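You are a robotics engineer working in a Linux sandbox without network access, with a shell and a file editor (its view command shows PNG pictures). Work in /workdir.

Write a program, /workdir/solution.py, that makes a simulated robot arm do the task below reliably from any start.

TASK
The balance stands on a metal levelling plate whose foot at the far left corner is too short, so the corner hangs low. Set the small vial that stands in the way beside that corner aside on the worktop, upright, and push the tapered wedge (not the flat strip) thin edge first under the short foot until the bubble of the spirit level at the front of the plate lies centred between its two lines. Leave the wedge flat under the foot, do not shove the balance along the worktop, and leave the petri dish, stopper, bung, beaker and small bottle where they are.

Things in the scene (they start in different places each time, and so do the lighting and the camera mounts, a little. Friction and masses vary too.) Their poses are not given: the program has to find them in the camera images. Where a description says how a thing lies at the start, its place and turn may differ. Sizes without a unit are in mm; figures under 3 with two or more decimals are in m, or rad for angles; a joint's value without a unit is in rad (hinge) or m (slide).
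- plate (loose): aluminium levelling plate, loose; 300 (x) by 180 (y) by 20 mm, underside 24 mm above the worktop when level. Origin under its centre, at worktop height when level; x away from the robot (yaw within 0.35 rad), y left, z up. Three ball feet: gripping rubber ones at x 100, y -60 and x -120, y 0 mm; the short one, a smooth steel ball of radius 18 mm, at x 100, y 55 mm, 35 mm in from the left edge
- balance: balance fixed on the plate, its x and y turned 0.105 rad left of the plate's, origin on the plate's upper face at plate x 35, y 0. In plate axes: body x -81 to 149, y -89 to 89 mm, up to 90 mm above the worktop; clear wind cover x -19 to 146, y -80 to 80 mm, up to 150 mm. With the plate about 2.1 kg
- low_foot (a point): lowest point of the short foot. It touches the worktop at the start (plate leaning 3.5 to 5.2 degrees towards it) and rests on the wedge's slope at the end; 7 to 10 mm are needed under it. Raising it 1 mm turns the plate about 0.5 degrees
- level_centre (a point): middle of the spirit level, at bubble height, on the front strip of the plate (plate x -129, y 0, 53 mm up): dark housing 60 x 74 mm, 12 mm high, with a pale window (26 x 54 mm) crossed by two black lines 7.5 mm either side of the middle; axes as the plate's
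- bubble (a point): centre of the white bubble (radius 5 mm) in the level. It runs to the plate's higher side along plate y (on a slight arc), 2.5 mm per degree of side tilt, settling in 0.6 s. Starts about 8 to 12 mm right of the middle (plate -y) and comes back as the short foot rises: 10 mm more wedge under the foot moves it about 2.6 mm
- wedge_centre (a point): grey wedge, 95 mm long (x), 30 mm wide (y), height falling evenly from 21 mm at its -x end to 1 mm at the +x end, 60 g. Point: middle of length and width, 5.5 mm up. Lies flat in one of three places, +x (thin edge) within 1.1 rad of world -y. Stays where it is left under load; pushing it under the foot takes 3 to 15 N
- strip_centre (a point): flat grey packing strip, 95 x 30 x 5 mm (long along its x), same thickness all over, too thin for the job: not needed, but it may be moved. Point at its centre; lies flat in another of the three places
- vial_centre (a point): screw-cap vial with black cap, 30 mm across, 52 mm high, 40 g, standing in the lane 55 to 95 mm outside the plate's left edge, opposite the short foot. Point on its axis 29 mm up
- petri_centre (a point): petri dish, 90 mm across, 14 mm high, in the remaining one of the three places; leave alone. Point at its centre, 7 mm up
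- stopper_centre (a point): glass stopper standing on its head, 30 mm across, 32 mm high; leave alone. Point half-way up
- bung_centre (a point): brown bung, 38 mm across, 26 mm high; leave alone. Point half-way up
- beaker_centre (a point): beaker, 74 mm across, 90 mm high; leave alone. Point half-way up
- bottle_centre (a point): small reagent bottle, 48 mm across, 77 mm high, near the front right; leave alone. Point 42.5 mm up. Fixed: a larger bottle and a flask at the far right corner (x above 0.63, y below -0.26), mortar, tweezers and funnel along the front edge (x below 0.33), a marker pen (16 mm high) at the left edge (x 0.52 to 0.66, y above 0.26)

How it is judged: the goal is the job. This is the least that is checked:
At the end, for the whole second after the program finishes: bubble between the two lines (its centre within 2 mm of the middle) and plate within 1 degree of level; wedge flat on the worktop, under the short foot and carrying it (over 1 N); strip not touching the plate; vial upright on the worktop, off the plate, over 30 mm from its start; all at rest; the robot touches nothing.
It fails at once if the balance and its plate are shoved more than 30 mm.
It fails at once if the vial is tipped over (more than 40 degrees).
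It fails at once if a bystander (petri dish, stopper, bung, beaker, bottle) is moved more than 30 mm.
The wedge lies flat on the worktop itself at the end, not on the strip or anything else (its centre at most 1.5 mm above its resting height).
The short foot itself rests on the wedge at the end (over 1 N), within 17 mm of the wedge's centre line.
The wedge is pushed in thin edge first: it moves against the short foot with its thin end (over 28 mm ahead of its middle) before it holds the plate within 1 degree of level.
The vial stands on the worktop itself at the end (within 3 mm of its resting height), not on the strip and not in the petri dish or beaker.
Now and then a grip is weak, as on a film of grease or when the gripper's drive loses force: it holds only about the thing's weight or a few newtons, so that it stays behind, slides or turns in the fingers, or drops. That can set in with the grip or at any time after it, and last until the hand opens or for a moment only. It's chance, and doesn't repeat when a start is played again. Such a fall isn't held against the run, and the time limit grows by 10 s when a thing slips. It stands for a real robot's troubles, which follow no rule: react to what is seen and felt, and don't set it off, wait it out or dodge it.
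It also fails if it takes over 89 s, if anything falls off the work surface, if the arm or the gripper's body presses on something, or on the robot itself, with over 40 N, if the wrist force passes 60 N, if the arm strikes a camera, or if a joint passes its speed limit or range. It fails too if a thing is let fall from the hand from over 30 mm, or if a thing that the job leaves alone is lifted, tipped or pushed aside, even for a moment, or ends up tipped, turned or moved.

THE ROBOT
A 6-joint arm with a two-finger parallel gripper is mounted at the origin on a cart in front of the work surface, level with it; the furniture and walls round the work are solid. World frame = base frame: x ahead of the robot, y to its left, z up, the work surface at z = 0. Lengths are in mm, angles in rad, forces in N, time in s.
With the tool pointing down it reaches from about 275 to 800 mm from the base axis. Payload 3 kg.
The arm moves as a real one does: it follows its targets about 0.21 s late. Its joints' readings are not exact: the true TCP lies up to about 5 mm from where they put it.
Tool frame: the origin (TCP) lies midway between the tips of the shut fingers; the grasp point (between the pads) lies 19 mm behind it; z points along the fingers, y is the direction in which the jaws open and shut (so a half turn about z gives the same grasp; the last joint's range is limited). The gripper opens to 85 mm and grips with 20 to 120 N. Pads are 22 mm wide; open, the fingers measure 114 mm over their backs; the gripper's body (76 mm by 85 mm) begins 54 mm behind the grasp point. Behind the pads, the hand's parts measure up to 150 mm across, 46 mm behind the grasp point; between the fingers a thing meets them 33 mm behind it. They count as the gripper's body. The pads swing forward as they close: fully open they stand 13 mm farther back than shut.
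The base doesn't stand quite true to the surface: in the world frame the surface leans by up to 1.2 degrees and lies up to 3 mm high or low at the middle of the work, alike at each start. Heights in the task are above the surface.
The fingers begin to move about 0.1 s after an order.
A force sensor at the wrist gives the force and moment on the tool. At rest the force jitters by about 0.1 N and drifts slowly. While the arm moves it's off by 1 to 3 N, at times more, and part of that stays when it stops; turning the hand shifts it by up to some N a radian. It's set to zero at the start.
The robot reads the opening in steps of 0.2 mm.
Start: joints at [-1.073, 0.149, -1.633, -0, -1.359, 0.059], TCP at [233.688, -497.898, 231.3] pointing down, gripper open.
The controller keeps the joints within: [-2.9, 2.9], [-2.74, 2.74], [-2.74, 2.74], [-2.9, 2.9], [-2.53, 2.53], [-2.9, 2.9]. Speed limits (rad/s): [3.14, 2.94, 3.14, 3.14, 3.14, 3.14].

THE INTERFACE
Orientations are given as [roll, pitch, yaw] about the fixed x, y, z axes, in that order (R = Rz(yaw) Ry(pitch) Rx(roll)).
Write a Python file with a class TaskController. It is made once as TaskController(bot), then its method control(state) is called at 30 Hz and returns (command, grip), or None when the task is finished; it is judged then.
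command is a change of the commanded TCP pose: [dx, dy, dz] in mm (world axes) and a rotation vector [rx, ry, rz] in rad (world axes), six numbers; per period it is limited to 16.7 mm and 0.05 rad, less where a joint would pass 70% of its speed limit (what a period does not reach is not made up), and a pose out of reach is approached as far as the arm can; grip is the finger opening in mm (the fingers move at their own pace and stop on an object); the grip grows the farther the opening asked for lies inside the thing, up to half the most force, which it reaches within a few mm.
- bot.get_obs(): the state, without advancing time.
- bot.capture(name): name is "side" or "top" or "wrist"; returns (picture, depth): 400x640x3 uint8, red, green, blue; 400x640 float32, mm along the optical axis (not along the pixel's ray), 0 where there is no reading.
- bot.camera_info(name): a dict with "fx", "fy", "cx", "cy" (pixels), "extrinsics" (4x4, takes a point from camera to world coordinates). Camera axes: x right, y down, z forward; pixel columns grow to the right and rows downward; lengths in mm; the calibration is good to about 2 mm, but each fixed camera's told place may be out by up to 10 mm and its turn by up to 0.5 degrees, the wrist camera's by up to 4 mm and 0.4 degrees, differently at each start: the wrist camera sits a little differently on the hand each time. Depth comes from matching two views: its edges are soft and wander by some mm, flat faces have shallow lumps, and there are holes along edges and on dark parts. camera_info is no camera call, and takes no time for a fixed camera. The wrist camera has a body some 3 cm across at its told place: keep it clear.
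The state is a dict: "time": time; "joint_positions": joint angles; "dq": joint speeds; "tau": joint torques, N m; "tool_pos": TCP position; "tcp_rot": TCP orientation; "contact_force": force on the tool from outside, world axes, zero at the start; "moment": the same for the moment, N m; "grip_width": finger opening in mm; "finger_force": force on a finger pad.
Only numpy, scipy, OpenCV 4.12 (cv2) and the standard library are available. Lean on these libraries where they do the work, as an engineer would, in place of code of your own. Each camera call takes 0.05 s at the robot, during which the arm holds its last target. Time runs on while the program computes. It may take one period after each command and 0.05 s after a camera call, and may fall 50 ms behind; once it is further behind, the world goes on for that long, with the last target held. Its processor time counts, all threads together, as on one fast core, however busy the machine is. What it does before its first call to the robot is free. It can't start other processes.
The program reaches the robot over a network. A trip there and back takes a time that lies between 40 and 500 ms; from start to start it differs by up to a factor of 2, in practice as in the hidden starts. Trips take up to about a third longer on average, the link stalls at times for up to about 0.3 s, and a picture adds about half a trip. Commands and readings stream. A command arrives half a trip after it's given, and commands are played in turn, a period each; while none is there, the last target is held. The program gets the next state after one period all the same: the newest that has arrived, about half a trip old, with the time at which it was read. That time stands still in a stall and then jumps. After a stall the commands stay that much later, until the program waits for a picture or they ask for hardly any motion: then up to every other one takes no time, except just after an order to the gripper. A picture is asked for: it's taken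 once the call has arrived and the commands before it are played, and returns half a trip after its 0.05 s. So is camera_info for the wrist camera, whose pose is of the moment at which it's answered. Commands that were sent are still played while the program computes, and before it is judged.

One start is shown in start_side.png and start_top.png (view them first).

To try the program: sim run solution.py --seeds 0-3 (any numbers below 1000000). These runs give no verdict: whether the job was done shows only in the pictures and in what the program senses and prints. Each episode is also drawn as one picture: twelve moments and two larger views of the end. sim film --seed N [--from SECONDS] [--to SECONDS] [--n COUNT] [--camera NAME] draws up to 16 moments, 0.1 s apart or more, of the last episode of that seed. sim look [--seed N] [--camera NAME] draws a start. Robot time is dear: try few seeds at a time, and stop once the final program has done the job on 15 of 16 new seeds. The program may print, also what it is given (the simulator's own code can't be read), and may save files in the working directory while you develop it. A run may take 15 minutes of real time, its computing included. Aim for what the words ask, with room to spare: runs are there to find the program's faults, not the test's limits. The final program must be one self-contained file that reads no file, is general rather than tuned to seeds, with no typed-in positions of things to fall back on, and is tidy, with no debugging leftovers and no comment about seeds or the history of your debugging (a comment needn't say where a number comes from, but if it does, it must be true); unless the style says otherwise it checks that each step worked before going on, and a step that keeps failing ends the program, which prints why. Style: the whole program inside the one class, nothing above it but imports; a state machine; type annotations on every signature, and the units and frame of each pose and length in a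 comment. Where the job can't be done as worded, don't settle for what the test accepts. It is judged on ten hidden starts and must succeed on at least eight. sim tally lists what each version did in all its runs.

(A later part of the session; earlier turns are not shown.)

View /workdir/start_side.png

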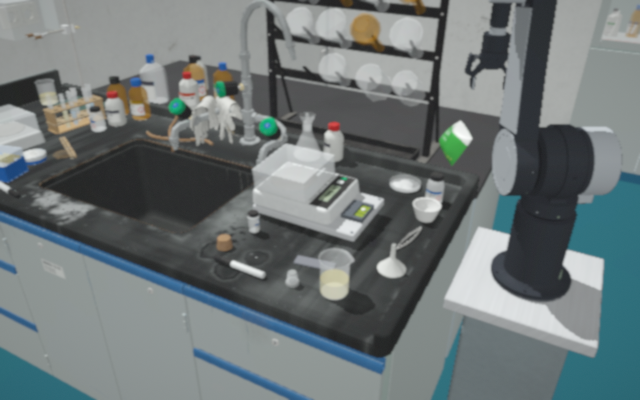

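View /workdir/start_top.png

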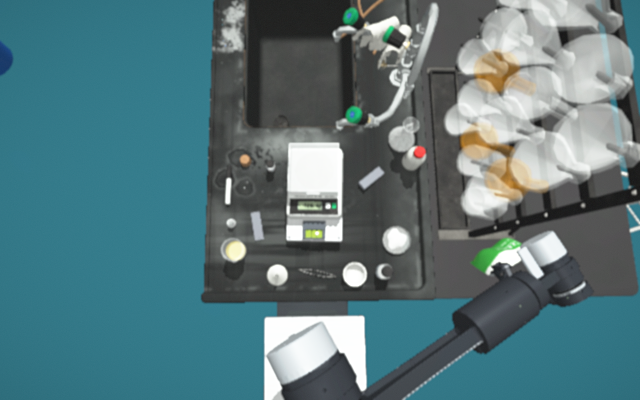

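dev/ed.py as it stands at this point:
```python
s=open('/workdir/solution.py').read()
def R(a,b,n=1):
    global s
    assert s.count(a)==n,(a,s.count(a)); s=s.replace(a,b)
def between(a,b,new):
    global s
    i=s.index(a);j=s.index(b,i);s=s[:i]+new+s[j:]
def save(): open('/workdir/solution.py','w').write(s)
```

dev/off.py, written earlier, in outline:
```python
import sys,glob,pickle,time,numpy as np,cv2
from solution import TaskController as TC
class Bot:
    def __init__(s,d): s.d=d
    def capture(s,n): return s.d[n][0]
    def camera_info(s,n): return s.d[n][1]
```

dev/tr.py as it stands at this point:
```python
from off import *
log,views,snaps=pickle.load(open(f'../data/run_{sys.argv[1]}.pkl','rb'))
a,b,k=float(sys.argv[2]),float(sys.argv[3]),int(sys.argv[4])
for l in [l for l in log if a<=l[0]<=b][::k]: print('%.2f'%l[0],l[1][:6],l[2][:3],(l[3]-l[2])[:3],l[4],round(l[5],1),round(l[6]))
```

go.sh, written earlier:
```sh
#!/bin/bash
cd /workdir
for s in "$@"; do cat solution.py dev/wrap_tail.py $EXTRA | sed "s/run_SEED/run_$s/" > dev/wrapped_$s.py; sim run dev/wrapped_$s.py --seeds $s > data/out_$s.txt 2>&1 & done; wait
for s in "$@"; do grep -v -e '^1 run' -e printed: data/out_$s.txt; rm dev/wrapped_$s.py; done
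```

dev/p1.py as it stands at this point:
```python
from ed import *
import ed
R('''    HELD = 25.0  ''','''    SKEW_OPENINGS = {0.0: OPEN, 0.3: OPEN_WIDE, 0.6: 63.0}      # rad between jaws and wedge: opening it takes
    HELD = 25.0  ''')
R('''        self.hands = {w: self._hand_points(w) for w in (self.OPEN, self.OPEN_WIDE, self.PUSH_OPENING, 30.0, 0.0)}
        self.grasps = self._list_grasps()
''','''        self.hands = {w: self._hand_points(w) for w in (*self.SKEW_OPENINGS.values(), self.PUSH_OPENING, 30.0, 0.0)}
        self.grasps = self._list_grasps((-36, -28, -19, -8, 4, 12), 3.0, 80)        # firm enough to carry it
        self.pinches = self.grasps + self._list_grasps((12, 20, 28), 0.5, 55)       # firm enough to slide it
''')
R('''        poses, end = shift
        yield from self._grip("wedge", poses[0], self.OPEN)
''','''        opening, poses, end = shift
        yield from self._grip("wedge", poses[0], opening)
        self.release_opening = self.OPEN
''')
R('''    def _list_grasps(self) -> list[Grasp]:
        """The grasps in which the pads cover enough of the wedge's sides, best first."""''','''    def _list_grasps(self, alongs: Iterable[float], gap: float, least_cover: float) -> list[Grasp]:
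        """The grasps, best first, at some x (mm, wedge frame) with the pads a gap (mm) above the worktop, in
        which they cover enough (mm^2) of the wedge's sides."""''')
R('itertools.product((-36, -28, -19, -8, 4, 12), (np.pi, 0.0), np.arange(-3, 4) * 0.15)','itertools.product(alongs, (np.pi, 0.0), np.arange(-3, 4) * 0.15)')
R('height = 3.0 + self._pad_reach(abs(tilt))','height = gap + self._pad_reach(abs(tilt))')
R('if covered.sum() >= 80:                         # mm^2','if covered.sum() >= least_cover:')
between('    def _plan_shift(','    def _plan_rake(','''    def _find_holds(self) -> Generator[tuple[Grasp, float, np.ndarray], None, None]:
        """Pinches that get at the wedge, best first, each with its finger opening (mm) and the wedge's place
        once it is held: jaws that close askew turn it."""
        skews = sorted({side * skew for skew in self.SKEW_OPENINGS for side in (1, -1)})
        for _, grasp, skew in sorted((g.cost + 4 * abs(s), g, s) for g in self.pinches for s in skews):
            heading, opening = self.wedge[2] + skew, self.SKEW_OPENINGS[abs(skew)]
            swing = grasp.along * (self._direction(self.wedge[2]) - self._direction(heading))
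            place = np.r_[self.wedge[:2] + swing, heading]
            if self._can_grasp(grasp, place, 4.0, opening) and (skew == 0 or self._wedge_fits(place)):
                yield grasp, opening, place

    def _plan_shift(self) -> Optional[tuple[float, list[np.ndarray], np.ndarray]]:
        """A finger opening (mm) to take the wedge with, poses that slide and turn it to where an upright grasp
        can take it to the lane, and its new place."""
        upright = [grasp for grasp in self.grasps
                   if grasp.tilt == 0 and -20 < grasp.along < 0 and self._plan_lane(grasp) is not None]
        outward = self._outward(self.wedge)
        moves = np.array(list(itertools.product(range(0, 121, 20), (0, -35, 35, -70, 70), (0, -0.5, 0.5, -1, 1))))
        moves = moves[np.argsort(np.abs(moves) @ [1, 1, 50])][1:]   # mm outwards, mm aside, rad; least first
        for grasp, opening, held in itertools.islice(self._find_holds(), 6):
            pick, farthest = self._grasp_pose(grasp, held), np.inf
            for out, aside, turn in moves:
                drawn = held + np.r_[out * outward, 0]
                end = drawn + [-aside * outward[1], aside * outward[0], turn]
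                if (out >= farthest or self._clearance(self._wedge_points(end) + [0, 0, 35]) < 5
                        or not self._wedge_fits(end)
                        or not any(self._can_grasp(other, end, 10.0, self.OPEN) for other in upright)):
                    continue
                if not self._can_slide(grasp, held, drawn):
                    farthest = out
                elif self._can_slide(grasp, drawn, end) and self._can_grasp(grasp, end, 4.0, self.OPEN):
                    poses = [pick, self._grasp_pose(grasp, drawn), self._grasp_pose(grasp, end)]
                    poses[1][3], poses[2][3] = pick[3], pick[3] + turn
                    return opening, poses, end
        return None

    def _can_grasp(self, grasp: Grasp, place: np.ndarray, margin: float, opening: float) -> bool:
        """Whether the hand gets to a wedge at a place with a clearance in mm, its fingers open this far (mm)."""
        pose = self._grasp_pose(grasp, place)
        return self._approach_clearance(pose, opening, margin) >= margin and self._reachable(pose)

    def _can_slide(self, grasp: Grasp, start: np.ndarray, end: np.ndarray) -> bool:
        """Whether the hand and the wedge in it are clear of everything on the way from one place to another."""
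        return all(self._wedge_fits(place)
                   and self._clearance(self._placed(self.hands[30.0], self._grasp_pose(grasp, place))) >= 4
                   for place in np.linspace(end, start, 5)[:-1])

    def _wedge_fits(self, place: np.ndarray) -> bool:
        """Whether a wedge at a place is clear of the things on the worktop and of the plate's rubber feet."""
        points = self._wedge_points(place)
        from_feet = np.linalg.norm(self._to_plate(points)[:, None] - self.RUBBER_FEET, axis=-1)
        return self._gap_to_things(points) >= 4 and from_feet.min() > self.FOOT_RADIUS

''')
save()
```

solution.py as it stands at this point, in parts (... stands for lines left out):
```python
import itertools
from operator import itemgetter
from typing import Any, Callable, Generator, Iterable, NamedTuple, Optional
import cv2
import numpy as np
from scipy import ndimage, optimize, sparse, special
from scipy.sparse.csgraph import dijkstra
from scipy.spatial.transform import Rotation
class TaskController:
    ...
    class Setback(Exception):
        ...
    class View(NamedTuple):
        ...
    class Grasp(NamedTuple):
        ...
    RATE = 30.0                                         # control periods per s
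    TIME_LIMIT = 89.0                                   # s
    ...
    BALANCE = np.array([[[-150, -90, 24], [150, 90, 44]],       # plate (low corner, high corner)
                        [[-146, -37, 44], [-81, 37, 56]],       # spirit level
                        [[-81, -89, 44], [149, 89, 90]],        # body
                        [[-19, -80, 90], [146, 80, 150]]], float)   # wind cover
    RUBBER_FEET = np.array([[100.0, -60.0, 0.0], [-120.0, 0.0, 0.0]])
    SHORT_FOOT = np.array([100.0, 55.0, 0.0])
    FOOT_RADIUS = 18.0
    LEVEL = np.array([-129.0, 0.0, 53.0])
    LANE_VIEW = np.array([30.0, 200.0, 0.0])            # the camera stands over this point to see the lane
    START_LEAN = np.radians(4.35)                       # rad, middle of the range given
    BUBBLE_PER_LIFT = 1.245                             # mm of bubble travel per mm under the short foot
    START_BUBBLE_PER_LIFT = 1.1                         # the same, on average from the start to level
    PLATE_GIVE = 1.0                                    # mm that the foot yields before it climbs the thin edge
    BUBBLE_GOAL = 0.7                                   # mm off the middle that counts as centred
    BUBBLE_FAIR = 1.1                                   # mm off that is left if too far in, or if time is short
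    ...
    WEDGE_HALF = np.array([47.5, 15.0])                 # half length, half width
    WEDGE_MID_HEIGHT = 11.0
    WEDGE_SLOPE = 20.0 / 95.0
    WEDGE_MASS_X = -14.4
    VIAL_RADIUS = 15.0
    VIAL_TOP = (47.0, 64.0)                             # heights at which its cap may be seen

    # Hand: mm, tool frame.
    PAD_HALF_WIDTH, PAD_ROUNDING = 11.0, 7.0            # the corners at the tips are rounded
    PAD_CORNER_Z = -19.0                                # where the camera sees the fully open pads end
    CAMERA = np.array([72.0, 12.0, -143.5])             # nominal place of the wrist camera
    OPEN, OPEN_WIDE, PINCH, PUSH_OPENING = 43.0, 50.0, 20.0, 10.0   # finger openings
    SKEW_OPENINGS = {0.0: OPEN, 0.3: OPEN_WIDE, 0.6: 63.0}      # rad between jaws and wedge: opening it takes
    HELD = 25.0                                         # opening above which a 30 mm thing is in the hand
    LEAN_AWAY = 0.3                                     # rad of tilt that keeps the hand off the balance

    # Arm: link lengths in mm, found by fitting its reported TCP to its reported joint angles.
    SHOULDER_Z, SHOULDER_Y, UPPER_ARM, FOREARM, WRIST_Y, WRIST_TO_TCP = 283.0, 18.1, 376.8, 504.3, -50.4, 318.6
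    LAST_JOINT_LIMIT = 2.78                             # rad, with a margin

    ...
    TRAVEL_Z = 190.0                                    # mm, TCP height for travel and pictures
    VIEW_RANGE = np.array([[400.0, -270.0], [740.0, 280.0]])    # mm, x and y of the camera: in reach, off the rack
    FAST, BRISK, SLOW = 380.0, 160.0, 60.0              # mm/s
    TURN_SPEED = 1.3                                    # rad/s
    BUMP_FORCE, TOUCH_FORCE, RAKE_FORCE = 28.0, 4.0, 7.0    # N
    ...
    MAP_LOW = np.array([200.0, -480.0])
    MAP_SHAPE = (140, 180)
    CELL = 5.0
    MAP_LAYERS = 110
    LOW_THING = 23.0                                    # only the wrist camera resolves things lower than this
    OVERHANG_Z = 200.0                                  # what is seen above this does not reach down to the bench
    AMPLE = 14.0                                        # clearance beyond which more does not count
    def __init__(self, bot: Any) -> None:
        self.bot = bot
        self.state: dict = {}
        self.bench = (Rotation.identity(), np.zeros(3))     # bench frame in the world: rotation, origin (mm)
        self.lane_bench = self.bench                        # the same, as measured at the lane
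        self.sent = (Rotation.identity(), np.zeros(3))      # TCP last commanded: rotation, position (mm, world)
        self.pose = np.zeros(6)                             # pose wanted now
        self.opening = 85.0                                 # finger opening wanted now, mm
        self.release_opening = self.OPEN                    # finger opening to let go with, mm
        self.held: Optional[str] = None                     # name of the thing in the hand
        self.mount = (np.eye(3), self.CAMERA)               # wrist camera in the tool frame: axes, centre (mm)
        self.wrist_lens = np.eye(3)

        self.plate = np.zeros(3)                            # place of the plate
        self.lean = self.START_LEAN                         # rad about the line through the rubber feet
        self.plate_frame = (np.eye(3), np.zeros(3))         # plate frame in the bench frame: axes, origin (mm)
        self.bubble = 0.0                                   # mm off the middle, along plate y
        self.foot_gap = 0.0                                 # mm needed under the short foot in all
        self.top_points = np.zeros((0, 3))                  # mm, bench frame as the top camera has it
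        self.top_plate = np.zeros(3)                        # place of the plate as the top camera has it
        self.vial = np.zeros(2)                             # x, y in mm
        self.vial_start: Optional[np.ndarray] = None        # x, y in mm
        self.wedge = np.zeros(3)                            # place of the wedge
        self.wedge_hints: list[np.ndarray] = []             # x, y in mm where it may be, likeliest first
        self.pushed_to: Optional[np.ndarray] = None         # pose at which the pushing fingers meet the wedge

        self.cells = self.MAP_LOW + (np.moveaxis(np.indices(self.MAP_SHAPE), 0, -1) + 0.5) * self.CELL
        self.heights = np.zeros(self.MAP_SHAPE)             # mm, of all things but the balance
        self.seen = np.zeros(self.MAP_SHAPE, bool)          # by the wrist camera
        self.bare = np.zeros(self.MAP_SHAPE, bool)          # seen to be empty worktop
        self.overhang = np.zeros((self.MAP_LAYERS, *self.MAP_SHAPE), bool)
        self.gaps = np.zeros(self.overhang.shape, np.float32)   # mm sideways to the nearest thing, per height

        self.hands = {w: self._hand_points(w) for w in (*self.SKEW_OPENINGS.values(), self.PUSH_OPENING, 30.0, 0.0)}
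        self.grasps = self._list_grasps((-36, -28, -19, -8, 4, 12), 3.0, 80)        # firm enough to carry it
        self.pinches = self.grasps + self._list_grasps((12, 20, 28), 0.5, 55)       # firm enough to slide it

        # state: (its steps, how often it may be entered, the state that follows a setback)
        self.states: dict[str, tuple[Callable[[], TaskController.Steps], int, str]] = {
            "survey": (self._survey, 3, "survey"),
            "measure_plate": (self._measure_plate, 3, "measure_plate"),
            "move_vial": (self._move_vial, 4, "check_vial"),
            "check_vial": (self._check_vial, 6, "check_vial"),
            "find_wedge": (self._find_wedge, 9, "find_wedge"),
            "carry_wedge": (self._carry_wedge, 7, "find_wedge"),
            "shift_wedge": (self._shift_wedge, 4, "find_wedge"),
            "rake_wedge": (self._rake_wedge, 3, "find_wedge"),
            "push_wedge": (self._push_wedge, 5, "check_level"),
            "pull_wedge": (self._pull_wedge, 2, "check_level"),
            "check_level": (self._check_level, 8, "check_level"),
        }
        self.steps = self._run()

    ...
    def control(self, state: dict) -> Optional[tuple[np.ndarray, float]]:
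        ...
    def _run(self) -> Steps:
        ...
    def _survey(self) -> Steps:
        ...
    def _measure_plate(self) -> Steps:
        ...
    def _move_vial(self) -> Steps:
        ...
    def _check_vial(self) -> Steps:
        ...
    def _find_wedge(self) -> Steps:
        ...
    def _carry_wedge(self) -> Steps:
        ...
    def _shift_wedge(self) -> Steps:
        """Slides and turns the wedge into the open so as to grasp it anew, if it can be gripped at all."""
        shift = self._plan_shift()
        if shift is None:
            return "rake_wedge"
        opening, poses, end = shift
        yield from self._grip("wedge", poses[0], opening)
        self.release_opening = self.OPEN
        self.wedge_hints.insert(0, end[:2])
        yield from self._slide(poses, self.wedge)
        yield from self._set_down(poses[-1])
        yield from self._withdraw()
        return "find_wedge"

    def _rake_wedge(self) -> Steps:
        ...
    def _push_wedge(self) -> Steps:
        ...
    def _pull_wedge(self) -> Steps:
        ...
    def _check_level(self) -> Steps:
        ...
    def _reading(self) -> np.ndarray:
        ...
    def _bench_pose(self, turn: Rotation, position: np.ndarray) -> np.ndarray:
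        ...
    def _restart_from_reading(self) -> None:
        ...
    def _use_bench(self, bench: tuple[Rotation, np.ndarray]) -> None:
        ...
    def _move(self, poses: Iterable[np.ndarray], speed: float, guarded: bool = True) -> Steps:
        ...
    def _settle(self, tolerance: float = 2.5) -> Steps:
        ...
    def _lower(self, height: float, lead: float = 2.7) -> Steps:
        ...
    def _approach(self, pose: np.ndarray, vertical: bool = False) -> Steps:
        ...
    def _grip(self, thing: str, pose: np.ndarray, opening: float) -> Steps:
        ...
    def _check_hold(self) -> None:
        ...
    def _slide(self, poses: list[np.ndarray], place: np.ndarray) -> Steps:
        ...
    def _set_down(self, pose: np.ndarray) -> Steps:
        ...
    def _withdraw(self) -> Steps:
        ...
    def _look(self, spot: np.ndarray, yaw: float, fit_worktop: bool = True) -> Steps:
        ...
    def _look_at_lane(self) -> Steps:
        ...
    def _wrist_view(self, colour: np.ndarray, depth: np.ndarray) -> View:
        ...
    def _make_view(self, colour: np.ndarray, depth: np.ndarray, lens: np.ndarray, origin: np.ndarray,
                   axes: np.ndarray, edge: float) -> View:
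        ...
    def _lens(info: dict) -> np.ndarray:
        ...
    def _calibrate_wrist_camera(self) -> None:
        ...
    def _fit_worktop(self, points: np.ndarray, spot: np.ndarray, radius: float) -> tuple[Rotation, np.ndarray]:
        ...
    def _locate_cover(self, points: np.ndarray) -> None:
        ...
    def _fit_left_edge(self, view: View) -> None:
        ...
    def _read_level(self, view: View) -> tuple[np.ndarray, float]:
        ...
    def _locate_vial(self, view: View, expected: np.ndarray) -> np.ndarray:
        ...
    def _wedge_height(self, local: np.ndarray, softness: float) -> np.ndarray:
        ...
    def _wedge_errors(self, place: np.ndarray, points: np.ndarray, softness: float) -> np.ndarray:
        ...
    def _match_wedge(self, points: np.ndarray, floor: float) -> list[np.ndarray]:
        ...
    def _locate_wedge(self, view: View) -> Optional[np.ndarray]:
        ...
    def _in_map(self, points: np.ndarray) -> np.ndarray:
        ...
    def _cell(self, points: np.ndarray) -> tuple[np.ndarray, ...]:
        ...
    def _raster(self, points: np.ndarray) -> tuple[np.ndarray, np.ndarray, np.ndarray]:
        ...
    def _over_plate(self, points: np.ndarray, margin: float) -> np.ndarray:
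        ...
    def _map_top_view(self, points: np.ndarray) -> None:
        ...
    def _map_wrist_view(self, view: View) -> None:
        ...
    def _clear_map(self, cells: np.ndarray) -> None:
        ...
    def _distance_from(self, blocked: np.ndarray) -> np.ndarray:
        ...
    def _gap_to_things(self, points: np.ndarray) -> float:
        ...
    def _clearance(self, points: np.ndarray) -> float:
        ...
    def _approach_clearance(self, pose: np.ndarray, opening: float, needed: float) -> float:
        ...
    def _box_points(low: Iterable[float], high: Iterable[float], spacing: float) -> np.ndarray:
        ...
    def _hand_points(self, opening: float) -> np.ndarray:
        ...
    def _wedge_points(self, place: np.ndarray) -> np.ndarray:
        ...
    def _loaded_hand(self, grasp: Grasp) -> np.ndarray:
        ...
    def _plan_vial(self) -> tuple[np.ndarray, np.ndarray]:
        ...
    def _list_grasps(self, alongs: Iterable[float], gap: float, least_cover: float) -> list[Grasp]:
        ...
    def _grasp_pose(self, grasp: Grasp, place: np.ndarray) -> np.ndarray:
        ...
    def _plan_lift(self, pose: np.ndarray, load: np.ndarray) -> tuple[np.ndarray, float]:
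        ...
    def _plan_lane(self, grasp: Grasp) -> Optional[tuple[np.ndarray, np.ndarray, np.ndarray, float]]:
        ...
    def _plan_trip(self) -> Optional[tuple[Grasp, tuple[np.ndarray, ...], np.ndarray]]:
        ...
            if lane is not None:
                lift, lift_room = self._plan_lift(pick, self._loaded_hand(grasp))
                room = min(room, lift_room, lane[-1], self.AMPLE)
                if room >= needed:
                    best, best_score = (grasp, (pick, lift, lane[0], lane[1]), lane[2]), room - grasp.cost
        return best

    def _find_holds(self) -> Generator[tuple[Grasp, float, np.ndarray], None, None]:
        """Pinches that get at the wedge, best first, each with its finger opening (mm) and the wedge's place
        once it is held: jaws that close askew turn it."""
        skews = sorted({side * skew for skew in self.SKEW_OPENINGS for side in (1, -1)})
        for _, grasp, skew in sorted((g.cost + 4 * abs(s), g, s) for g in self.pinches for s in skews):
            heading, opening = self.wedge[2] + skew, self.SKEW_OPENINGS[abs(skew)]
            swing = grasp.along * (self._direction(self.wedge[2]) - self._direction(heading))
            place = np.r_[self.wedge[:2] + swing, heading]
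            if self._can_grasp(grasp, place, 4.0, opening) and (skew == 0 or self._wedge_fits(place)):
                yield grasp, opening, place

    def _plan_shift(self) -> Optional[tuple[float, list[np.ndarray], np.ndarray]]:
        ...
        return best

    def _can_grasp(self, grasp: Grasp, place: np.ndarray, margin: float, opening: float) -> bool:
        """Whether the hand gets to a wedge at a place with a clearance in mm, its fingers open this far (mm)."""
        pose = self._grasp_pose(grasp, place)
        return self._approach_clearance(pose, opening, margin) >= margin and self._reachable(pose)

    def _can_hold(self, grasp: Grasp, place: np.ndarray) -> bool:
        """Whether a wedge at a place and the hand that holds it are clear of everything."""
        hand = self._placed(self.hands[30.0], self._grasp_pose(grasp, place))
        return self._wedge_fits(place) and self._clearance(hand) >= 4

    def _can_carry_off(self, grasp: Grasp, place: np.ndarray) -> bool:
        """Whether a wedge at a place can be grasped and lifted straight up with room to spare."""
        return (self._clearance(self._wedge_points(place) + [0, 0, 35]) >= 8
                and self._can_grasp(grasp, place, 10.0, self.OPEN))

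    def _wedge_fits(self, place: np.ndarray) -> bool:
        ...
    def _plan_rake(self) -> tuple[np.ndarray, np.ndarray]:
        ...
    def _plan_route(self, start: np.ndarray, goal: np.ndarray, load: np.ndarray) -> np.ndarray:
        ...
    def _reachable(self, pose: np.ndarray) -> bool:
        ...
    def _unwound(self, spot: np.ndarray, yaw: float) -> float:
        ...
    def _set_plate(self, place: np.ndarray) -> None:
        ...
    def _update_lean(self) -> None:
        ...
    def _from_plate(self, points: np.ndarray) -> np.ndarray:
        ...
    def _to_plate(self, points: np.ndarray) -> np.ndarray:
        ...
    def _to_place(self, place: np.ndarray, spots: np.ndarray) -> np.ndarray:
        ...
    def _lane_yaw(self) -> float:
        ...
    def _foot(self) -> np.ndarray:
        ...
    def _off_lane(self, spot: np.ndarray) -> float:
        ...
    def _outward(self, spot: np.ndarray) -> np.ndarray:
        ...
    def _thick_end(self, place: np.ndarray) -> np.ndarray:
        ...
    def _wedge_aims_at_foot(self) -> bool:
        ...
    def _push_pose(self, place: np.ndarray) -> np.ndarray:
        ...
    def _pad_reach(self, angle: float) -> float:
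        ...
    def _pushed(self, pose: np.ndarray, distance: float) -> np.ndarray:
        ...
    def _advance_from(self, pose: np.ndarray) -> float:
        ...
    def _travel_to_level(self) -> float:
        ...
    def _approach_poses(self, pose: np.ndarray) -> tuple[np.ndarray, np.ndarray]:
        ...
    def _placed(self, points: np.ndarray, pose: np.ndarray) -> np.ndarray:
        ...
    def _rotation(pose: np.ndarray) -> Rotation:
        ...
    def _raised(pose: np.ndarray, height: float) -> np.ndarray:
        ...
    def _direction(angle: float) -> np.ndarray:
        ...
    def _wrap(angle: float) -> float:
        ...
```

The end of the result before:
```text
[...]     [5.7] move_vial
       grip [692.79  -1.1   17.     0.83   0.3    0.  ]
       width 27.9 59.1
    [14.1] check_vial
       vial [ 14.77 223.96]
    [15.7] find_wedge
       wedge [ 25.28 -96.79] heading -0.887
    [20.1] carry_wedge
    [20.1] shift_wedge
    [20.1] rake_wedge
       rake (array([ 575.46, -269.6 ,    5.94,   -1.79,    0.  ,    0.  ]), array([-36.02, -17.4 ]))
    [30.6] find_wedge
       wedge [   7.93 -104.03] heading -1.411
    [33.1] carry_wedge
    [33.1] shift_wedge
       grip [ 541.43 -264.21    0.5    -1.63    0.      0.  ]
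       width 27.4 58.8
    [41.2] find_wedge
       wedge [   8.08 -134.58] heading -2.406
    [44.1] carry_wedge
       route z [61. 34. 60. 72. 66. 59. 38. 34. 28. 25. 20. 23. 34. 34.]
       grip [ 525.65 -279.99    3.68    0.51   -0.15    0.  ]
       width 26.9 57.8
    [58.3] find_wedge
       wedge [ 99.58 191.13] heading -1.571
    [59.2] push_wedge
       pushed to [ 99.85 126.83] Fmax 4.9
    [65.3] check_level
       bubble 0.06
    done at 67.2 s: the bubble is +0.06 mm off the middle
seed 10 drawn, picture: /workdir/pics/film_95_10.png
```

```bash
cd /workdir/dev; cat > p3.py <<'E'
from ed import *
R('''    SKEW_OPENINGS = {0.0: OPEN, 0.3: OPEN_WIDE, 0.6: 63.0}      # rad between jaws and wedge: opening it takes
''','')
R("(*self.SKEW_OPENINGS.values(), self.PUSH_OPENING","(self.OPEN, self.OPEN_WIDE, self.PUSH_OPENING")
R("self.pinches = self.grasps + self._list_grasps((12, 20, 28), 0.5, 55)       # firm","self.pinches = self.grasps + self._list_grasps((20, 28), 1.0, 45)           # firm")
R('''        opening, poses, end = shift
        yield from self._grip("wedge", poses[0], opening)
        self.release_opening = self.OPEN
''','''        poses, end = shift
        yield from self._grip("wedge", poses[0], self.OPEN)
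''')
between('    def _find_holds(','    def _can_hold(','''    def _plan_shift(self) -> Optional[tuple[list[np.ndarray], np.ndarray]]:
        """Poses that slide and turn the gripped wedge, and its new place: one from which an upright grasp can
        take it to the lane or, failing that, as far out as it will come."""
        holds = [grasp for grasp in self.pinches if self._can_grasp(grasp, self.wedge, 4.0)]
        if not holds:
            return None
        upright = [grasp for grasp in self.grasps
                   if grasp.tilt == 0 and -20 < grasp.along < 0 and self._plan_lane(grasp) is not None]
        outward = np.r_[self._outward(self.wedge), 0]
        best, best_reach = None, 10
        for grasp in holds[:6]:
            reach = 0                                       # mm that it can be drawn straight out
            while reach < 120 and self._can_hold(grasp, self.wedge + (reach + 10) * outward):
                reach += 10
            moves = np.array(list(itertools.product(        # mm outwards, mm aside, rad
                range(reach, -1, -20), (0, -35, 35, -70, 70, -105, 105), (0, -0.5, 0.5, -1, 1))))
            for out, aside, turn in moves[np.argsort(np.abs(moves) @ [1, 1, 50])]:
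                drawn = self.wedge + out * outward
                end = drawn + [-aside * outward[1], aside * outward[0], turn]
                if np.allclose(end, self.wedge) or not self._can_hold(grasp, end):
                    continue
                easy = any(self._can_carry_off(other, end) for other in upright)
                if ((easy or out > best_reach) and self._can_grasp(grasp, end, 4.0)
                        and all(self._can_hold(grasp, place) for place in np.linspace(drawn, end, 6)[1:-1])):
                    poses = np.array([self._grasp_pose(grasp, place) for place in (self.wedge, drawn, end)])
                    poses[:, 3] = np.unwrap(poses[:, 3])
                    best, best_reach = (list(poses), end), out
                    if easy:
                        return best
        return best

    def _can_grasp(self, grasp: Grasp, place: np.ndarray, margin: float) -> bool:
        """Whether the hand gets to a wedge at a place with a clearance in mm."""
        pose = self._grasp_pose(grasp, place)
        return self._approach_clearance(pose, self.OPEN, margin) >= margin and self._reachable(pose)

''')
R('''        return (self._clearance(self._wedge_points(place) + [0, 0, 35]) >= 8
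                and self._can_grasp(grasp, place, 10.0, self.OPEN))''','''        return self._clearance(self._wedge_points(place) + [0, 0, 35]) >= 8 and self._can_grasp(grasp, place, 10.0)''')
save()
E
python3 p3.py; OMP_NUM_THREADS=1 OPENBLAS_NUM_THREADS=1 python3 synth.py 400 | grep -v -e "shift trip [01]" -e "[0-9] none" | cut -c1-150; python3 snap.py 208; python3 - <<'E'
from off import *
log,_,_=pickle.load(open('../data/run_10.pkl','rb'))
import itertools
for k,g in itertools.groupby(log,key=lambda l:l[1]):
    g=list(g);m=max(g,key=lambda l:np.linalg.norm(l[4]));print(k,round(m[0],1),m[4],round(m[5],1),m[3][2].round(1))
E
python3 tr.py 10 35.6 40.2 3
```

```text
326 Counter({'trip': 242, 'rake': 41, 'shif': 23, 'none': 20}) end trip 297
126 [-119.   -0.] hd -2.73 out -57 rake(64,0.3,z5) rake(55,0.9,z10) shift 3.9s
20 [-152.  -40.] hd -1.68 out -1 rake(64,-0.7,z6) rake(8,0.1,z17) none 2.4s
59 [-176.  -57.] hd -0.47 out 2 rake(64,-0.2,z20) shift trip 3.0s
103 [-138.  -55.] hd -1.93 out 15 rake(64,-0.5,z3) rake(23,0.4,z17) none 2.8s
351 [-149.  -64.] hd -0.69 out 15 rake(64,-0.4,z20) trip 0.8s
227 [-152.  -66.] hd -2.20 out 22 rake(48,-0.3,z6) none 2.1s
34 [ 11. -78.] hd -0.58 out 27 rake(40,0.1,z4) rake(48,0.1,z10) trip 1.4s
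64 [-66. -79.] hd -2.50 out 29 rake(47,-0.3,z4) rake(64,-0.3,z10) trip 2.0s
269 [-163.  -70.] hd -1.90 out 29 rake(56,-0.2,z6) trip 1.3s
191 [-148.  -72.] hd -1.33 out 31 rake(63,-0.7,z20) rake(24,-0.9,z20) none 2.2s
389 [-49. -79.] hd -0.97 out 36 rake(56,0.4,z5) trip 1.3s
304 [-42. -97.] hd -2.70 out 41 rake(64,-0.1,z7) trip 0.8s
334 [ 24. -95.] hd -0.53 out 42 rake(48,0.0,z6) rake(56,-0.4,z20) trip 1.8s
289 [161. -93.] hd -0.59 out 42 rake(8,0.1,z7) rake(63,-0.3,z11) trip 1.4s
105 [-110.  -84.] hd -2.05 out 43 rake(40,0.6,z5) shift trip 2.1s
107 [-139.  -86.] hd -0.98 out 44 rake(64,0.1,z6) trip 1.5s
348 [-123.  -94.] hd -0.63 out 44 rake(63,0.1,z7) trip 0.8s
274 [-170.  -91.] hd -0.94 out 48 rake(48,-0.1,z21) trip 0.7s
173 [  12. -101.] hd -0.52 out 48 rake(48,0.0,z9) trip 0.7s
26 [-107. -105.] hd -2.44 out 57 rake(56,0.9,z8) trip 1.5s
231 [  38. -103.] hd -2.21 out 60 rake(56,0.0,z10) rake(40,1.0,z17) rake(24,1.0,z21) 3.0s
198 [-144. -114.] hd -0.60 out 63 rake(48,0.1,z15) trip 0.9s
228 [-107. -126.] hd -0.30 out 64 rake(64,-0.2,z20) trip 0.8s
237 [-159. -107.] hd -1.59 out 65 rake(64,0.6,z12) trip 1.7s
345 [ 126. -124.] hd -0.35 out 65 rake(64,-0.1,z16) trip 0.7s
143 [  44. -115.] hd -2.51 out 65 rake(63,0.1,z11) trip 0.8s
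279 [ -12. -114.] hd -2.45 out 66 rake(64,-0.2,z10) trip 0.7s
368 [-105. -122.] hd -0.50 out 68 rake(64,-0.0,z14) trip 0.7s
233 [-161. -111.] hd -1.53 out 69 rake(64,0.7,z12) trip 1.9s
60 [ 107. -113.] hd -2.29 out 69 rake(47,0.8,z12) rake(8,0.3,z17) none 2.5s
75 [ -76. -130.] hd -2.79 out 70 rake(64,-0.2,z20) trip 0.7s
258 [  69. -140.] hd -0.22 out 75 rake(64,-0.3,z20) trip 0.7s
12 [  18. -134.] hd -0.51 out 80 rake(56,0.5,z19) trip 1.4s
51 [ 133. -125.] hd -1.39 out 84 rake(64,0.5,z14) trip 1.4s
63 [ -42. -143.] hd -0.43 out 86 rake(40,-0.1,z20) trip 1.4s
47 [ 157. -134.] hd -2.03 out 93 rake(64,0.9,z15) trip 1.1s
93 [  80. -198.] hd -2.58 out 145 rake(24,0.1,z20) rake(16,1.0,z20) none 2.4s
92 [-115. -198.] hd -2.49 out 148 shift trip 4.4s
177 [ 108. -213.] hd -1.26 out 173 shift trip 3.5s
262 [  54. -292.] hd -2.78 out 231 rake(23,1.0,z19) none 1.5s
208 shift ([array([ 539.12, -272.6 ,    1.  ,   -2.22,    0.  ,    0.  ]), array([ 539.58, -302.59,    1.  ,   -2.22,    0.  ,    0.  ]), array([ 531.01, -291.7 ,    1.  ,   -2.72,    0.  ,    0.  ])], array([ 556.61, -280.37,   -2.72]))
0.587086137
survey 0.0 [0. 0. 0.] 85.5 230.7
measure_plate 4.7 [ 1.54 -3.93  0.88] 49.9 190.8
move_vial 9.6 [ 3.65 -1.74 12.91] 27.9 17.7
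check_vial 15.1 [ 3.76 -2.18  0.2 ] 49.9 191.5
find_wedge 16.2 [ 5.08 -2.36  1.23] 43.0 189.8
rake_wedge 27.2 [ 2.91  1.88 31.95] -0.0 3.6
find_wedge 30.7 [1.75 2.07 0.45] 0.0 144.0
shift_wedge 37.5 [ 0.04  1.1  23.18] 27.4 1.4
find_wedge 41.7 [ 2.63  0.74 -0.47] 43.0 190.1
carry_wedge 47.8 [-0.72 -2.53 20.57] 26.9 4.2
find_wedge 58.5 [ 2.8  -2.65  0.82] 43.0 164.8
push_wedge 63.0 [3.38 3.42 0.94] 9.9 7.6
check_level 66.3 [ 5.04 -0.81 -1.41] 9.9 193.8
35.62 shift_ [ 541.43 -264.21   30.4 ] [ 2.58 -1.65 64.75] [-0.3  -0.54 -0.17] 43.0 0
35.72 shift_ [ 541.43 -264.21   28.18] [ 2.27 -1.53 40.64] [-1.57  1.48  0.27] 43.0 0
35.82 shift_ [ 541.43 -264.21   22.62] [ 1.88 -1.42 28.38] [ 1.23 -0.11 -1.07] 43.0 0
35.92 shift_ [ 541.43 -264.21   14.08] [ 1.42 -1.23 26.58] [ 0.52  0.18 -0.81] 43.0 0
36.02 shift_ [ 541.43 -264.21    7.33] [ 1.27 -1.16 26.62] [0.18 0.54 0.19] 43.0 0
36.12 shift_ [ 541.43 -264.21    3.92] [ 1.15 -1.11 23.14] [0.63 0.02 0.73] 43.0 0
36.22 shift_ [ 541.43 -264.21    3.5 ] [ 0.72 -0.96 15.4 ] [0.25 1.16 0.42] 43.0 0
36.31 shift_ [ 541.43 -264.21    3.5 ] [ 0.16 -0.76  8.6 ] [0.13 0.51 0.23] 43.0 0
36.41 shift_ [ 541.43 -264.21    3.5 ] [-0.21 -0.64  3.79] [ 0.26  0.5  -0.37] 43.0 0
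36.52 shift_ [ 541.43 -264.21    2.55] [-0.17 -0.66  2.7 ] [ 0.19  0.54 -0.02] 43.0 0
36.62 shift_ [ 541.43 -264.21    2.08] [ 0.03 -0.74  2.7 ] [0.19 0.41 0.19] 43.0 0
36.72 shift_ [ 541.43 -264.21    1.78] [ 0.12 -0.78  2.7 ] [-0.03  0.15  0.16] 43.0 0
36.82 shift_ [ 541.43 -264.21    1.08] [ 0.1  -0.77  2.7 ] [0.27 0.29 0.16] 43.0 0
36.92 shift_ [ 541.43 -264.21    0.5 ] [-0.01 -0.73  2.6 ] [-0.22  0.33  0.17] 43.0 0
37.02 shift_ [ 541.43 -264.21    0.5 ] [-0.   -0.63  2.05] [0.31 0.12 0.1 ] 43.0 0
37.11 shift_ [ 541.43 -264.21    0.5 ] [ 0.11 -0.28  1.44] [0.41 0.35 0.4 ] 43.0 0
37.22 shift_ [ 541.43 -264.21    0.5 ] [ 0.06 -0.27  0.88] [0.16 0.63 0.2 ] 43.0 0
37.32 shift_ [ 541.43 -264.21    0.5 ] [ 0.04 -0.27  0.66] [0.03 0.5  0.23] 43.0 0
37.42 shift_ [ 541.43 -264.21    0.5 ] [ 0.08 -0.28  0.62] [0.96 0.44 1.31] 29.6 3
37.52 shift_ [ 541.43 -264.21    2.17] [ 0.26 -0.36 -0.82] [ 0.36  0.98 19.32] 27.4 58
37.61 shift_ [ 541.43 -264.21    3.81] [-0.01 -0.26 -2.81] [-0.12  0.55 -1.12] 27.2 63
37.72 shift_ [ 540.91 -266.55    3.81] [ 0.5   2.09 -2.82] [ 0.13  0.42 -0.26] 29.4 16
37.81 shift_ [ 539.68 -272.02    3.81] [ 1.72  7.57 -2.83] [-0.02  0.78 -0.6 ] 29.4 15
37.92 shift_ [ 538.37 -277.87    3.81] [ 3.03 13.42 -2.83] [ 0.01  0.5  -0.33] 29.4 15
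38.02 shift_ [ 537.05 -283.73    3.81] [ 4.15 19.36 -2.83] [ 0.13  0.72 -0.99] 29.4 15
38.11 shift_ [ 535.74 -289.58    3.81] [ 3.59 24.07 -2.79] [-0.32  0.82 -0.32] 29.4 15
38.21 shift_ [ 534.11 -292.56    3.81] [ 4.25 21.18 -0.96] [-0.18  0.37 -0.53] 29.4 15
38.32 shift_ [ 532.05 -291.72    3.81] [ 6.37 11.95  1.51] [ 0.63  0.22 -0.31] 29.4 14
38.42 shift_ [ 529.94 -290.39    3.81] [6.93 4.14 1.39] [0.56 0.24 0.11] 29.4 14
38.52 shift_ [ 527.83 -289.07    3.81] [ 7.03 -1.01  0.82] [-0.54  0.85 -0.29] 29.4 14
38.62 shift_ [ 525.71 -287.74    3.81] [ 8.27 -3.93  0.84] [ 0.5   0.23 -0.08] 29.4 14
38.71 shift_ [ 523.6  -286.42    3.81] [ 9.6  -5.44  0.44] [ 1.2   0.21 -0.27] 29.4 14
38.82 shift_ [ 521.49 -285.09    3.81] [ 8.14 -5.11 -1.56] [ 0.32  0.78 -0.  ] 29.4 14
38.92 shift_ [ 519.51 -283.85    3.81] [ 7.1  -4.88 -1.86] [0.35 1.74 0.04] 29.4 14
39.02 shift_ [ 518.63 -283.3     3.81] [ 5.61 -4.27 -1.69] [0.72 1.05 0.12] 29.4 14
39.12 shift_ [ 518.62 -283.29    3.81] [ 3.59 -3.29 -1.6 ] [ 0.66  0.97 -0.8 ] 29.4 14
39.22 shift_ [ 518.62 -283.29    3.81] [ 1.62 -2.34 -1.54] [ 1.41  1.37 -0.85] 29.4 15
39.32 shift_ [ 518.62 -283.29    3.81] [ 0.47 -1.78 -1.46] [ 0.94  1.4  -1.21] 29.4 15
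39.42 shift_ [ 518.62 -283.29    3.81] [ 0.01 -1.55 -1.42] [ 1.86  1.23 -0.45] 29.4 15
39.52 shift_ [ 518.62 -283.29    3.81] [-0.18 -1.47 -1.17] [ 1.4   0.92 -0.35] 29.4 15
39.62 shift_ [ 518.62 -283.29    3.81] [-0.44 -1.33 -0.47] [ 1.16  1.17 -0.52] 29.4 15
39.72 shift_ [ 518.62 -283.29    2.61] [-0.45 -1.33  1.37] [ 1.04  0.76 -0.72] 29.4 15
39.81 shift_ [ 518.62 -283.29    1.51] [-0.43 -1.33  2.76] [ 1.48  0.94 -0.52] 29.4 15
39.92 shift_ [ 518.62 -283.29    1.51] [-0.43 -1.33  2.73] [ 1.16  1.09 -0.52] 29.4 15
40.02 shift_ [ 518.62 -283.29    1.51] [-0.18 -1.46  2.53] [ 1.33  0.9  -0.06] 29.4 15
40.12 shift_ [ 518.62 -283.29    2.58] [ 0.09 -1.6   1.36] [ 1.38  0.64 -0.18] 42.0 0
```

```bash
cd /workdir; dev/go.sh 208 17 26 | grep -v -e lower -e mount -e "vial" -e drawn -e "route z"; sim tally | tail -3
```

```text
seed 208: ran (55.7 s, 1.93 s of it while the program computed)
  peaks (forces smoothed over 0.04 s; joint_speed as a share of its limit): {'wrist_N': 18.4, 'joint_speed': 0.41}
    [0.0] survey
    [0.0] measure_plate
       grip [619.06  34.94  17.     1.35   0.3    0.  ]
       width 27.7 59.0
    [15.4] find_wedge
       wedge [  23.35 -124.57] heading -2.237
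    [17.6] carry_wedge
    [17.6] shift_wedge
       grip [ 539.34 -272.67    1.     -2.22    0.      0.  ]
       width 26.7 50.4
    23.4 s, shift_wedge: the wedge slipped out of the fingers
    [24.8] find_wedge
       wedge [  24.44 -141.89] heading -2.218
    [27.7] carry_wedge
       grip [ 550.57 -277.41    3.     -2.2     0.      0.  ]
       width 27.7 45.6
    [42.4] find_wedge
       wedge [101.28 224.95] heading -1.565
    [45.9] push_wedge
       pushed to [100.36 131.84] Fmax 6.6
    [52.2] check_level
       bubble 0.15
    done at 54.2 s: the bubble is +0.15 mm off the middle
seed 17: ran (59.03 s, 1.88 s of it while the program computed)
  peaks (forces smoothed over 0.04 s; joint_speed as a share of its limit): {'wrist_N': 22.46, 'joint_speed': 0.41}
    [0.0] survey
    [0.0] measure_plate
       grip [656.14  13.59  17.     1.24   0.3    0.  ]
       width 27.7 59.2
    [15.7] find_wedge
       wedge [-107.88 -109.87] heading -0.322
    [18.0] carry_wedge
    [18.0] shift_wedge
    [18.0] rake_wedge
       rake (array([ 424.11, -231.13,   13.59,   -1.68,    0.15,    0.  ]), array([-36.46, -52.6 ]))
    [31.2] find_wedge
       wedge [-137.76 -160.02] heading -0.360
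    [33.6] carry_wedge
       grip [ 385.58 -275.9     3.68   -0.47    0.15    0.  ]
       width 27.9 60.0
    [45.4] find_wedge
       wedge [101.88 223.88] heading -1.581
    [49.2] push_wedge
       pushed to [100.82 130.22] Fmax 4.9
    [55.6] check_level
       bubble 0.35
    done at 57.6 s: the bubble is +0.35 mm off the middle
seed 26: ran (57.82 s, 4.04 s of it while the program computed)
  peaks (forces smoothed over 0.04 s; joint_speed as a share of its limit): {'wrist_N': 31.79, 'joint_speed': 0.41}
    [0.0] survey
    [0.0] measure_plate
       grip [639.73  42.82  17.     1.43   0.3    0.  ]
       width 27.9 58.9
    [15.1] find_wedge
       wedge [ 14.13 -60.77] heading -1.367
    [19.5] carry_wedge
    [19.5] shift_wedge
    [19.5] rake_wedge
       rake (array([ 576.51, -207.72,    3.41,   -1.49,    0.25,    0.  ]), array([ 33.33, -22.12]))
    [29.7] find_wedge
       wedge [ 15.94 -59.46] heading -1.318
    [32.1] carry_wedge
    [32.1] shift_wedge
    [32.1] rake_wedge
       rake (array([ 580.06, -206.01,    3.49,   -1.49,    0.25,    0.  ]), array([ 26.66, -17.69]))
    [41.8] find_wedge
       wedge [ 18.27 -58.76] heading -1.238
    [44.1] carry_wedge
    [44.1] shift_wedge
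    [44.1] rake_wedge
       rake (array([ 585.35, -204.52,    3.61,   -1.49,    0.25,    0.  ]), array([-17.47, -16.46]))
    [53.2] find_wedge
       wedge [ 10.86 -61.77] heading -1.331
    [55.5] carry_wedge
    [55.5] shift_wedge
    giving up: rake_wedge has not worked in 3 tries
version 44, dev/wrapped_26.py: 1 runs, on seeds 26; peak wrist force 32 N, highest fall 0 mm, largest shift of a thing to be left alone 0 mm
version 45, dev/wrapped_17.py: 1 runs, on seeds 17; peak wrist force 22 N, highest fall 0 mm, largest shift of a thing to be left alone 6 mm
The program as it stands hasn't run.
```

```bash
cd /workdir/dev; python3 tr.py 208 21.8 23.5 3; echo; python3 tr.py 26 23.6 28.8 4;  echo; python3 tr.py 26 48.5 52.5 4
```

```text
21.81 shift_ [ 539.34 -272.67    2.37] [-0.34 -1.52  2.7 ] [-0.83  0.78  0.53] 43.0 0
21.91 shift_ [ 539.34 -272.67    1.79] [-0.33 -1.54  2.7 ] [-1.02  0.91  0.42] 43.0 0
22.01 shift_ [ 539.34 -272.67    1.02] [-0.43 -1.5   2.7 ] [-1.33  0.85  0.46] 43.0 0
22.11 shift_ [ 539.34 -272.67    1.  ] [-0.5  -1.47  2.17] [-1.35  0.96  0.45] 43.0 0
22.21 shift_ [ 539.34 -272.67    1.  ] [-0.41 -1.35  1.62] [-1.16  0.88  0.3 ] 43.0 0
22.31 shift_ [ 539.34 -272.67    1.  ] [-0.11 -0.71  1.03] [-0.62  1.35  0.42] 43.0 0
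22.41 shift_ [ 539.34 -272.67    1.  ] [ 0.01 -0.38  0.72] [-1.09  0.73  0.47] 43.0 0
22.51 shift_ [ 539.34 -272.67    1.  ] [ 0.07 -0.31  0.64] [-0.98  0.91  0.16] 40.5 0
22.61 shift_ [ 539.34 -272.67    1.17] [ 0.2  -0.37  0.67] [-3.47  1.89 15.42] 26.7 50
22.71 shift_ [ 539.34 -272.67    2.67] [ 0.24 -0.39 -0.83] [-2.02  1.21 18.72] 25.4 58
22.81 shift_ [ 539.34 -272.67    4.65] [ 0.24 -0.39 -2.8 ] [-2.14  1.27 18.59] 25.4 58
22.91 shift_ [ 539.35 -273.07    5.14] [ 0.23  0.01 -3.29] [-2.02  1.32 18.68] 25.4 58
23.01 shift_ [ 539.39 -276.67    5.14] [ 0.19  3.61 -3.29] [-2.13  1.28 18.62] 25.4 58
23.11 shift_ [ 539.47 -282.67    5.14] [ 0.1   9.61 -3.29] [-1.99  1.47 18.68] 25.4 58
23.21 shift_ [ 539.55 -288.67    5.14] [ 0.03 15.61 -3.29] [-2.13  1.27 18.61] 25.4 58
23.31 shift_ [ 539.63 -294.67    5.14] [-0.04 21.61 -3.25] [-2.33  1.21 13.85] 25.2 58
23.41 shift_ [ 539.66 -296.67    5.14] [-0.1  22.08 -2.94] [-1.04  2.02  0.81] 24.7 59

23.63 rake_w [ 576.51 -207.72    4.18] [ 0.17 -0.26  1.5 ] [0.03 0.2  0.02] 0.0 0
23.77 rake_w [ 576.51 -207.72    3.83] [ 0.12 -0.24  1.5 ] [ 0.12  0.13 -0.15] 0.0 0
23.89 rake_w [ 576.51 -207.72    3.52] [ 0.12 -0.23  1.5 ] [ 0.04  0.4  -0.21] 0.0 0
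24.03 rake_w [ 576.51 -207.72    3.12] [ 0.1  -0.23  1.5 ] [-0.    0.12 -0.06] 0.0 0
24.17 rake_w [ 576.51 -207.72    2.77] [ 0.1  -0.24  1.5 ] [ 0.1   0.36 -0.09] 0.0 0
24.30 rake_w [ 576.51 -207.72    2.41] [ 0.1  -0.24  1.5 ] [0.16 0.6  0.11] 0.0 0
24.43 rake_w [ 576.51 -207.72    2.05] [ 0.09 -0.23  1.5 ] [0.19 0.11 0.47] 0.0 0
24.57 rake_w [ 576.51 -207.72    1.7 ] [ 0.09 -0.24  1.5 ] [ 0.17  0.27 -0.05] 0.0 0
24.70 rake_w [ 576.51 -207.72    1.34] [ 0.09 -0.25  1.5 ] [-0.07 -0.02 -0.18] 0.0 0
24.83 rake_w [ 576.51 -207.72    0.98] [ 0.09 -0.25  1.5 ] [ 0.01  0.25 -0.03] 0.0 0
24.97 rake_w [ 576.51 -207.72    0.63] [ 0.08 -0.26  1.5 ] [0.07 0.07 0.38] 0.0 0
25.10 rake_w [ 576.51 -207.72    0.27] [ 0.08 -0.26  1.5 ] [0.06 0.18 0.36] 0.0 0
25.23 rake_w [ 576.51 -207.72    0.09] [ 0.09 -0.24  1.5 ] [-0.64  0.46  3.29] 0.0 2
25.37 rake_w [ 576.62 -207.79    1.33] [-0.02 -0.17  0.13] [-0.95  0.53  7.05] 0.0 3
25.50 rake_w [ 576.9  -207.98    1.36] [-0.31  0.03  0.08] [-1.31  0.21  8.23] 0.0 4
25.62 rake_w [ 577.37 -208.29    1.38] [-0.77  0.35  0.05] [-1.12  0.28  8.25] 0.0 4
25.77 rake_w [ 578.02 -208.72    1.41] [-1.42  0.77  0.02] [-0.98  0.47  8.36] 0.0 4
25.82 rake_w [ 578.84 -209.27    1.44] [-2.24  1.31 -0.  ] [-1.12  0.32  8.35] 0.0 4
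26.03 rake_w [ 579.84 -209.93    1.56] [-3.29  1.99 -0.33] [-0.7  -0.5  19.55] 0.0 10
26.17 rake_w [ 581.02 -210.71    1.83] [-4.47  2.77 -0.62] [-0.63 -0.63 20.6 ] 0.0 10
26.30 rake_w [ 582.37 -211.61    2.13] [-5.33  3.44 -1.  ] [-4.12  0.24 23.26] 0.0 11
26.43 rake_w [ 583.9  -212.63    2.42] [-5.61  3.89 -1.43] [-4.04  0.43 20.95] 0.0 10
26.57 rake_w [ 585.56 -213.73    2.68] [-6.19  4.55 -1.78] [-3.12 -0.39 18.47] 0.0 9
26.70 rake_w [ 587.23 -214.84    2.87] [-6.67  5.21 -2.08] [-3.24  0.41 15.59] 0.0 7
26.82 rake_w [ 588.9  -215.94    2.99] [-6.96  5.76 -2.35] [-2.45 -0.89 11.83] 0.0 6
26.97 rake_w [ 590.56 -217.05    3.06] [-7.05  6.26 -2.59] [-2.17 -0.52  9.  ] 0.0 4
27.10 rake_w [ 592.23 -218.15    3.09] [-7.4   6.91 -2.74] [-3.54  0.39  8.19] 0.0 4
27.23 rake_w [ 593.9  -219.26    3.13] [-7.92  7.64 -2.87] [-5.58  1.45  9.23] 0.0 4
27.36 rake_w [ 595.56 -220.36    3.19] [-8.53  8.4  -2.99] [-7.54  2.61 10.15] 0.0 5
27.50 rake_w [ 597.23 -221.47    3.26] [-8.87  9.07 -3.13] [-9.74  3.62 11.15] 0.0 6
27.62 rake_w [ 598.9  -222.58    3.35] [-9.05  9.63 -3.21] [-9.5   3.84 11.54] 0.0 6
27.77 rake_w [ 600.56 -223.68    3.43] [-8.62  9.88 -3.25] [-9.38  4.28 10.59] 0.0 5
27.89 rake_w [ 602.23 -224.79    3.5 ] [-8.49 10.26 -3.29] [-8.41  3.45 10.16] 0.0 5
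28.03 rake_w [ 603.9  -225.89    3.55] [-8.09 10.55 -3.31] [-7.85  3.04  9.3 ] 0.0 5
28.17 rake_w [ 605.56 -227.      3.59] [-7.81 10.86 -3.31] [-7.22  2.85  8.69] 0.0 4
28.30 rake_w [ 607.23 -228.11    3.62] [-7.56 11.2  -3.31] [-7.21  3.02  8.26] 0.0 4
28.43 rake_w [ 608.89 -229.21    3.64] [-7.31 11.55 -3.3 ] [-6.83  2.73  7.44] 0.0 4
28.57 rake_w [ 610.17 -230.3     4.68] [-6.7  11.88 -4.32] [-6.34  2.91  7.15] 0.0 4
28.70 rake_w [ 610.48 -233.99   19.15] [ -5.05  14.78 -18.75] [-6.09  2.88  6.95] -0.0 3

48.51 rake_w [ 585.35 -204.52    4.04] [ 0.08 -0.29  1.5 ] [-0.17  0.12 -0.04] 0.0 0
48.63 rake_w [ 585.35 -204.52    3.77] [ 0.08 -0.3   1.5 ] [0.03 0.24 0.  ] 0.0 0
48.77 rake_w [ 585.35 -204.52    3.36] [ 0.06 -0.32  1.5 ] [-0.04  0.4   0.01] 0.0 0
48.91 rake_w [ 585.35 -204.52    3.03] [ 0.13 -0.15  1.5 ] [-0.27  0.17 -0.16] 0.0 0
49.04 rake_w [ 585.35 -204.52    2.7 ] [0.22 0.03 1.5 ] [-0.04  0.46  0.01] 0.0 0
49.17 rake_w [ 585.35 -204.52    2.36] [0.21 0.01 1.5 ] [-0.19  0.1   0.  ] 0.0 0
49.31 rake_w [ 585.35 -204.52    1.99] [ 0.2  -0.01  1.5 ] [-0.06  0.24 -0.02] 0.0 0
49.43 rake_w [ 585.35 -204.52    1.66] [ 0.19 -0.03  1.5 ] [ 0.    0.06 -0.1 ] 0.0 0
49.58 rake_w [ 585.35 -204.52    1.28] [ 0.18 -0.05  1.5 ] [-0.    0.33  0.01] 0.0 0
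49.71 rake_w [ 585.35 -204.52    1.01] [ 0.17 -0.05  1.5 ] [-0.28  0.35  2.02] 0.0 1
49.84 rake_w [ 585.34 -204.53    2.17] [ 0.19 -0.05  0.21] [-0.76  0.84  5.02] 0.0 2
49.97 rake_w [ 585.21 -204.66    2.17] [0.31 0.08 0.11] [-0.91  0.82  7.84] 0.0 4
50.11 rake_w [ 584.92 -204.93    2.19] [0.6  0.36 0.08] [-0.97  0.87  8.1 ] 0.0 4
50.23 rake_w [ 584.47 -205.35    2.22] [1.05 0.78 0.05] [-0.99  0.82  8.15] 0.0 4
50.38 rake_w [ 583.87 -205.92    2.24] [1.66 1.34 0.04] [-1.11  0.78  8.03] 0.0 4
50.51 rake_w [ 583.11 -206.63    2.26] [2.41 2.05 0.02] [-1.33  0.83  8.14] 0.0 4
50.64 rake_w [ 582.2  -207.49    2.3 ] [ 3.21  2.94 -0.11] [ 0.61 -0.08 11.09] -0.0 5
50.77 rake_w [ 581.13 -208.5     2.42] [ 4.17  3.99 -0.3 ] [ 1.97 -1.41 14.  ] -0.0 7
50.91 rake_w [ 579.91 -209.65    2.64] [ 5.19  5.19 -0.62] [ 2.57 -3.01 20.34] -0.0 10
51.04 rake_w [ 578.53 -210.95    2.98] [ 6.35  6.57 -1.08] [ 2.31 -3.58 27.35] -0.0 14
51.17 rake_w [ 577.08 -212.32    3.38] [ 7.56  8.04 -1.5 ] [ 2.61 -3.77 29.51] -0.0 15
51.30 rake_w [ 575.62 -213.69    3.78] [ 7.85  9.07 -1.94] [ 4.74  0.33 27.83] -0.0 13
51.43 rake_w [ 574.17 -215.06    4.16] [ 7.8   9.6  -2.39] [ 4.27  1.68 25.09] -0.0 12
51.58 rake_w [ 572.71 -216.43    4.47] [ 7.52  9.88 -2.83] [ 4.05  0.87 21.95] -0.0 11
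51.71 rake_w [ 571.25 -217.8     4.74] [ 7.26 10.15 -3.22] [ 2.69  0.79 19.42] -0.0 9
51.84 rake_w [ 569.8  -219.18    4.94] [ 7.02 10.36 -3.58] [ 3.35  0.36 16.32] -0.0 8
51.98 rake_w [ 568.34 -220.55    5.1 ] [ 6.78 10.61 -3.88] [ 2.1   1.79 14.41] -0.0 7
52.11 rake_w [ 567.68 -222.02    8.27] [ 5.76 10.89 -7.2 ] [ 1.45  1.69 11.73] -0.0 6
52.24 rake_w [ 568.05 -226.36   25.3 ] [  3.7   14.02 -24.41] [ 1.68  0.84 10.3 ] -0.0 5
52.38 rake_w [ 568.23 -228.44   33.5 ] [  2.3   14.64 -32.19] [-0.01  0.7  -0.65] 0.0 0
```

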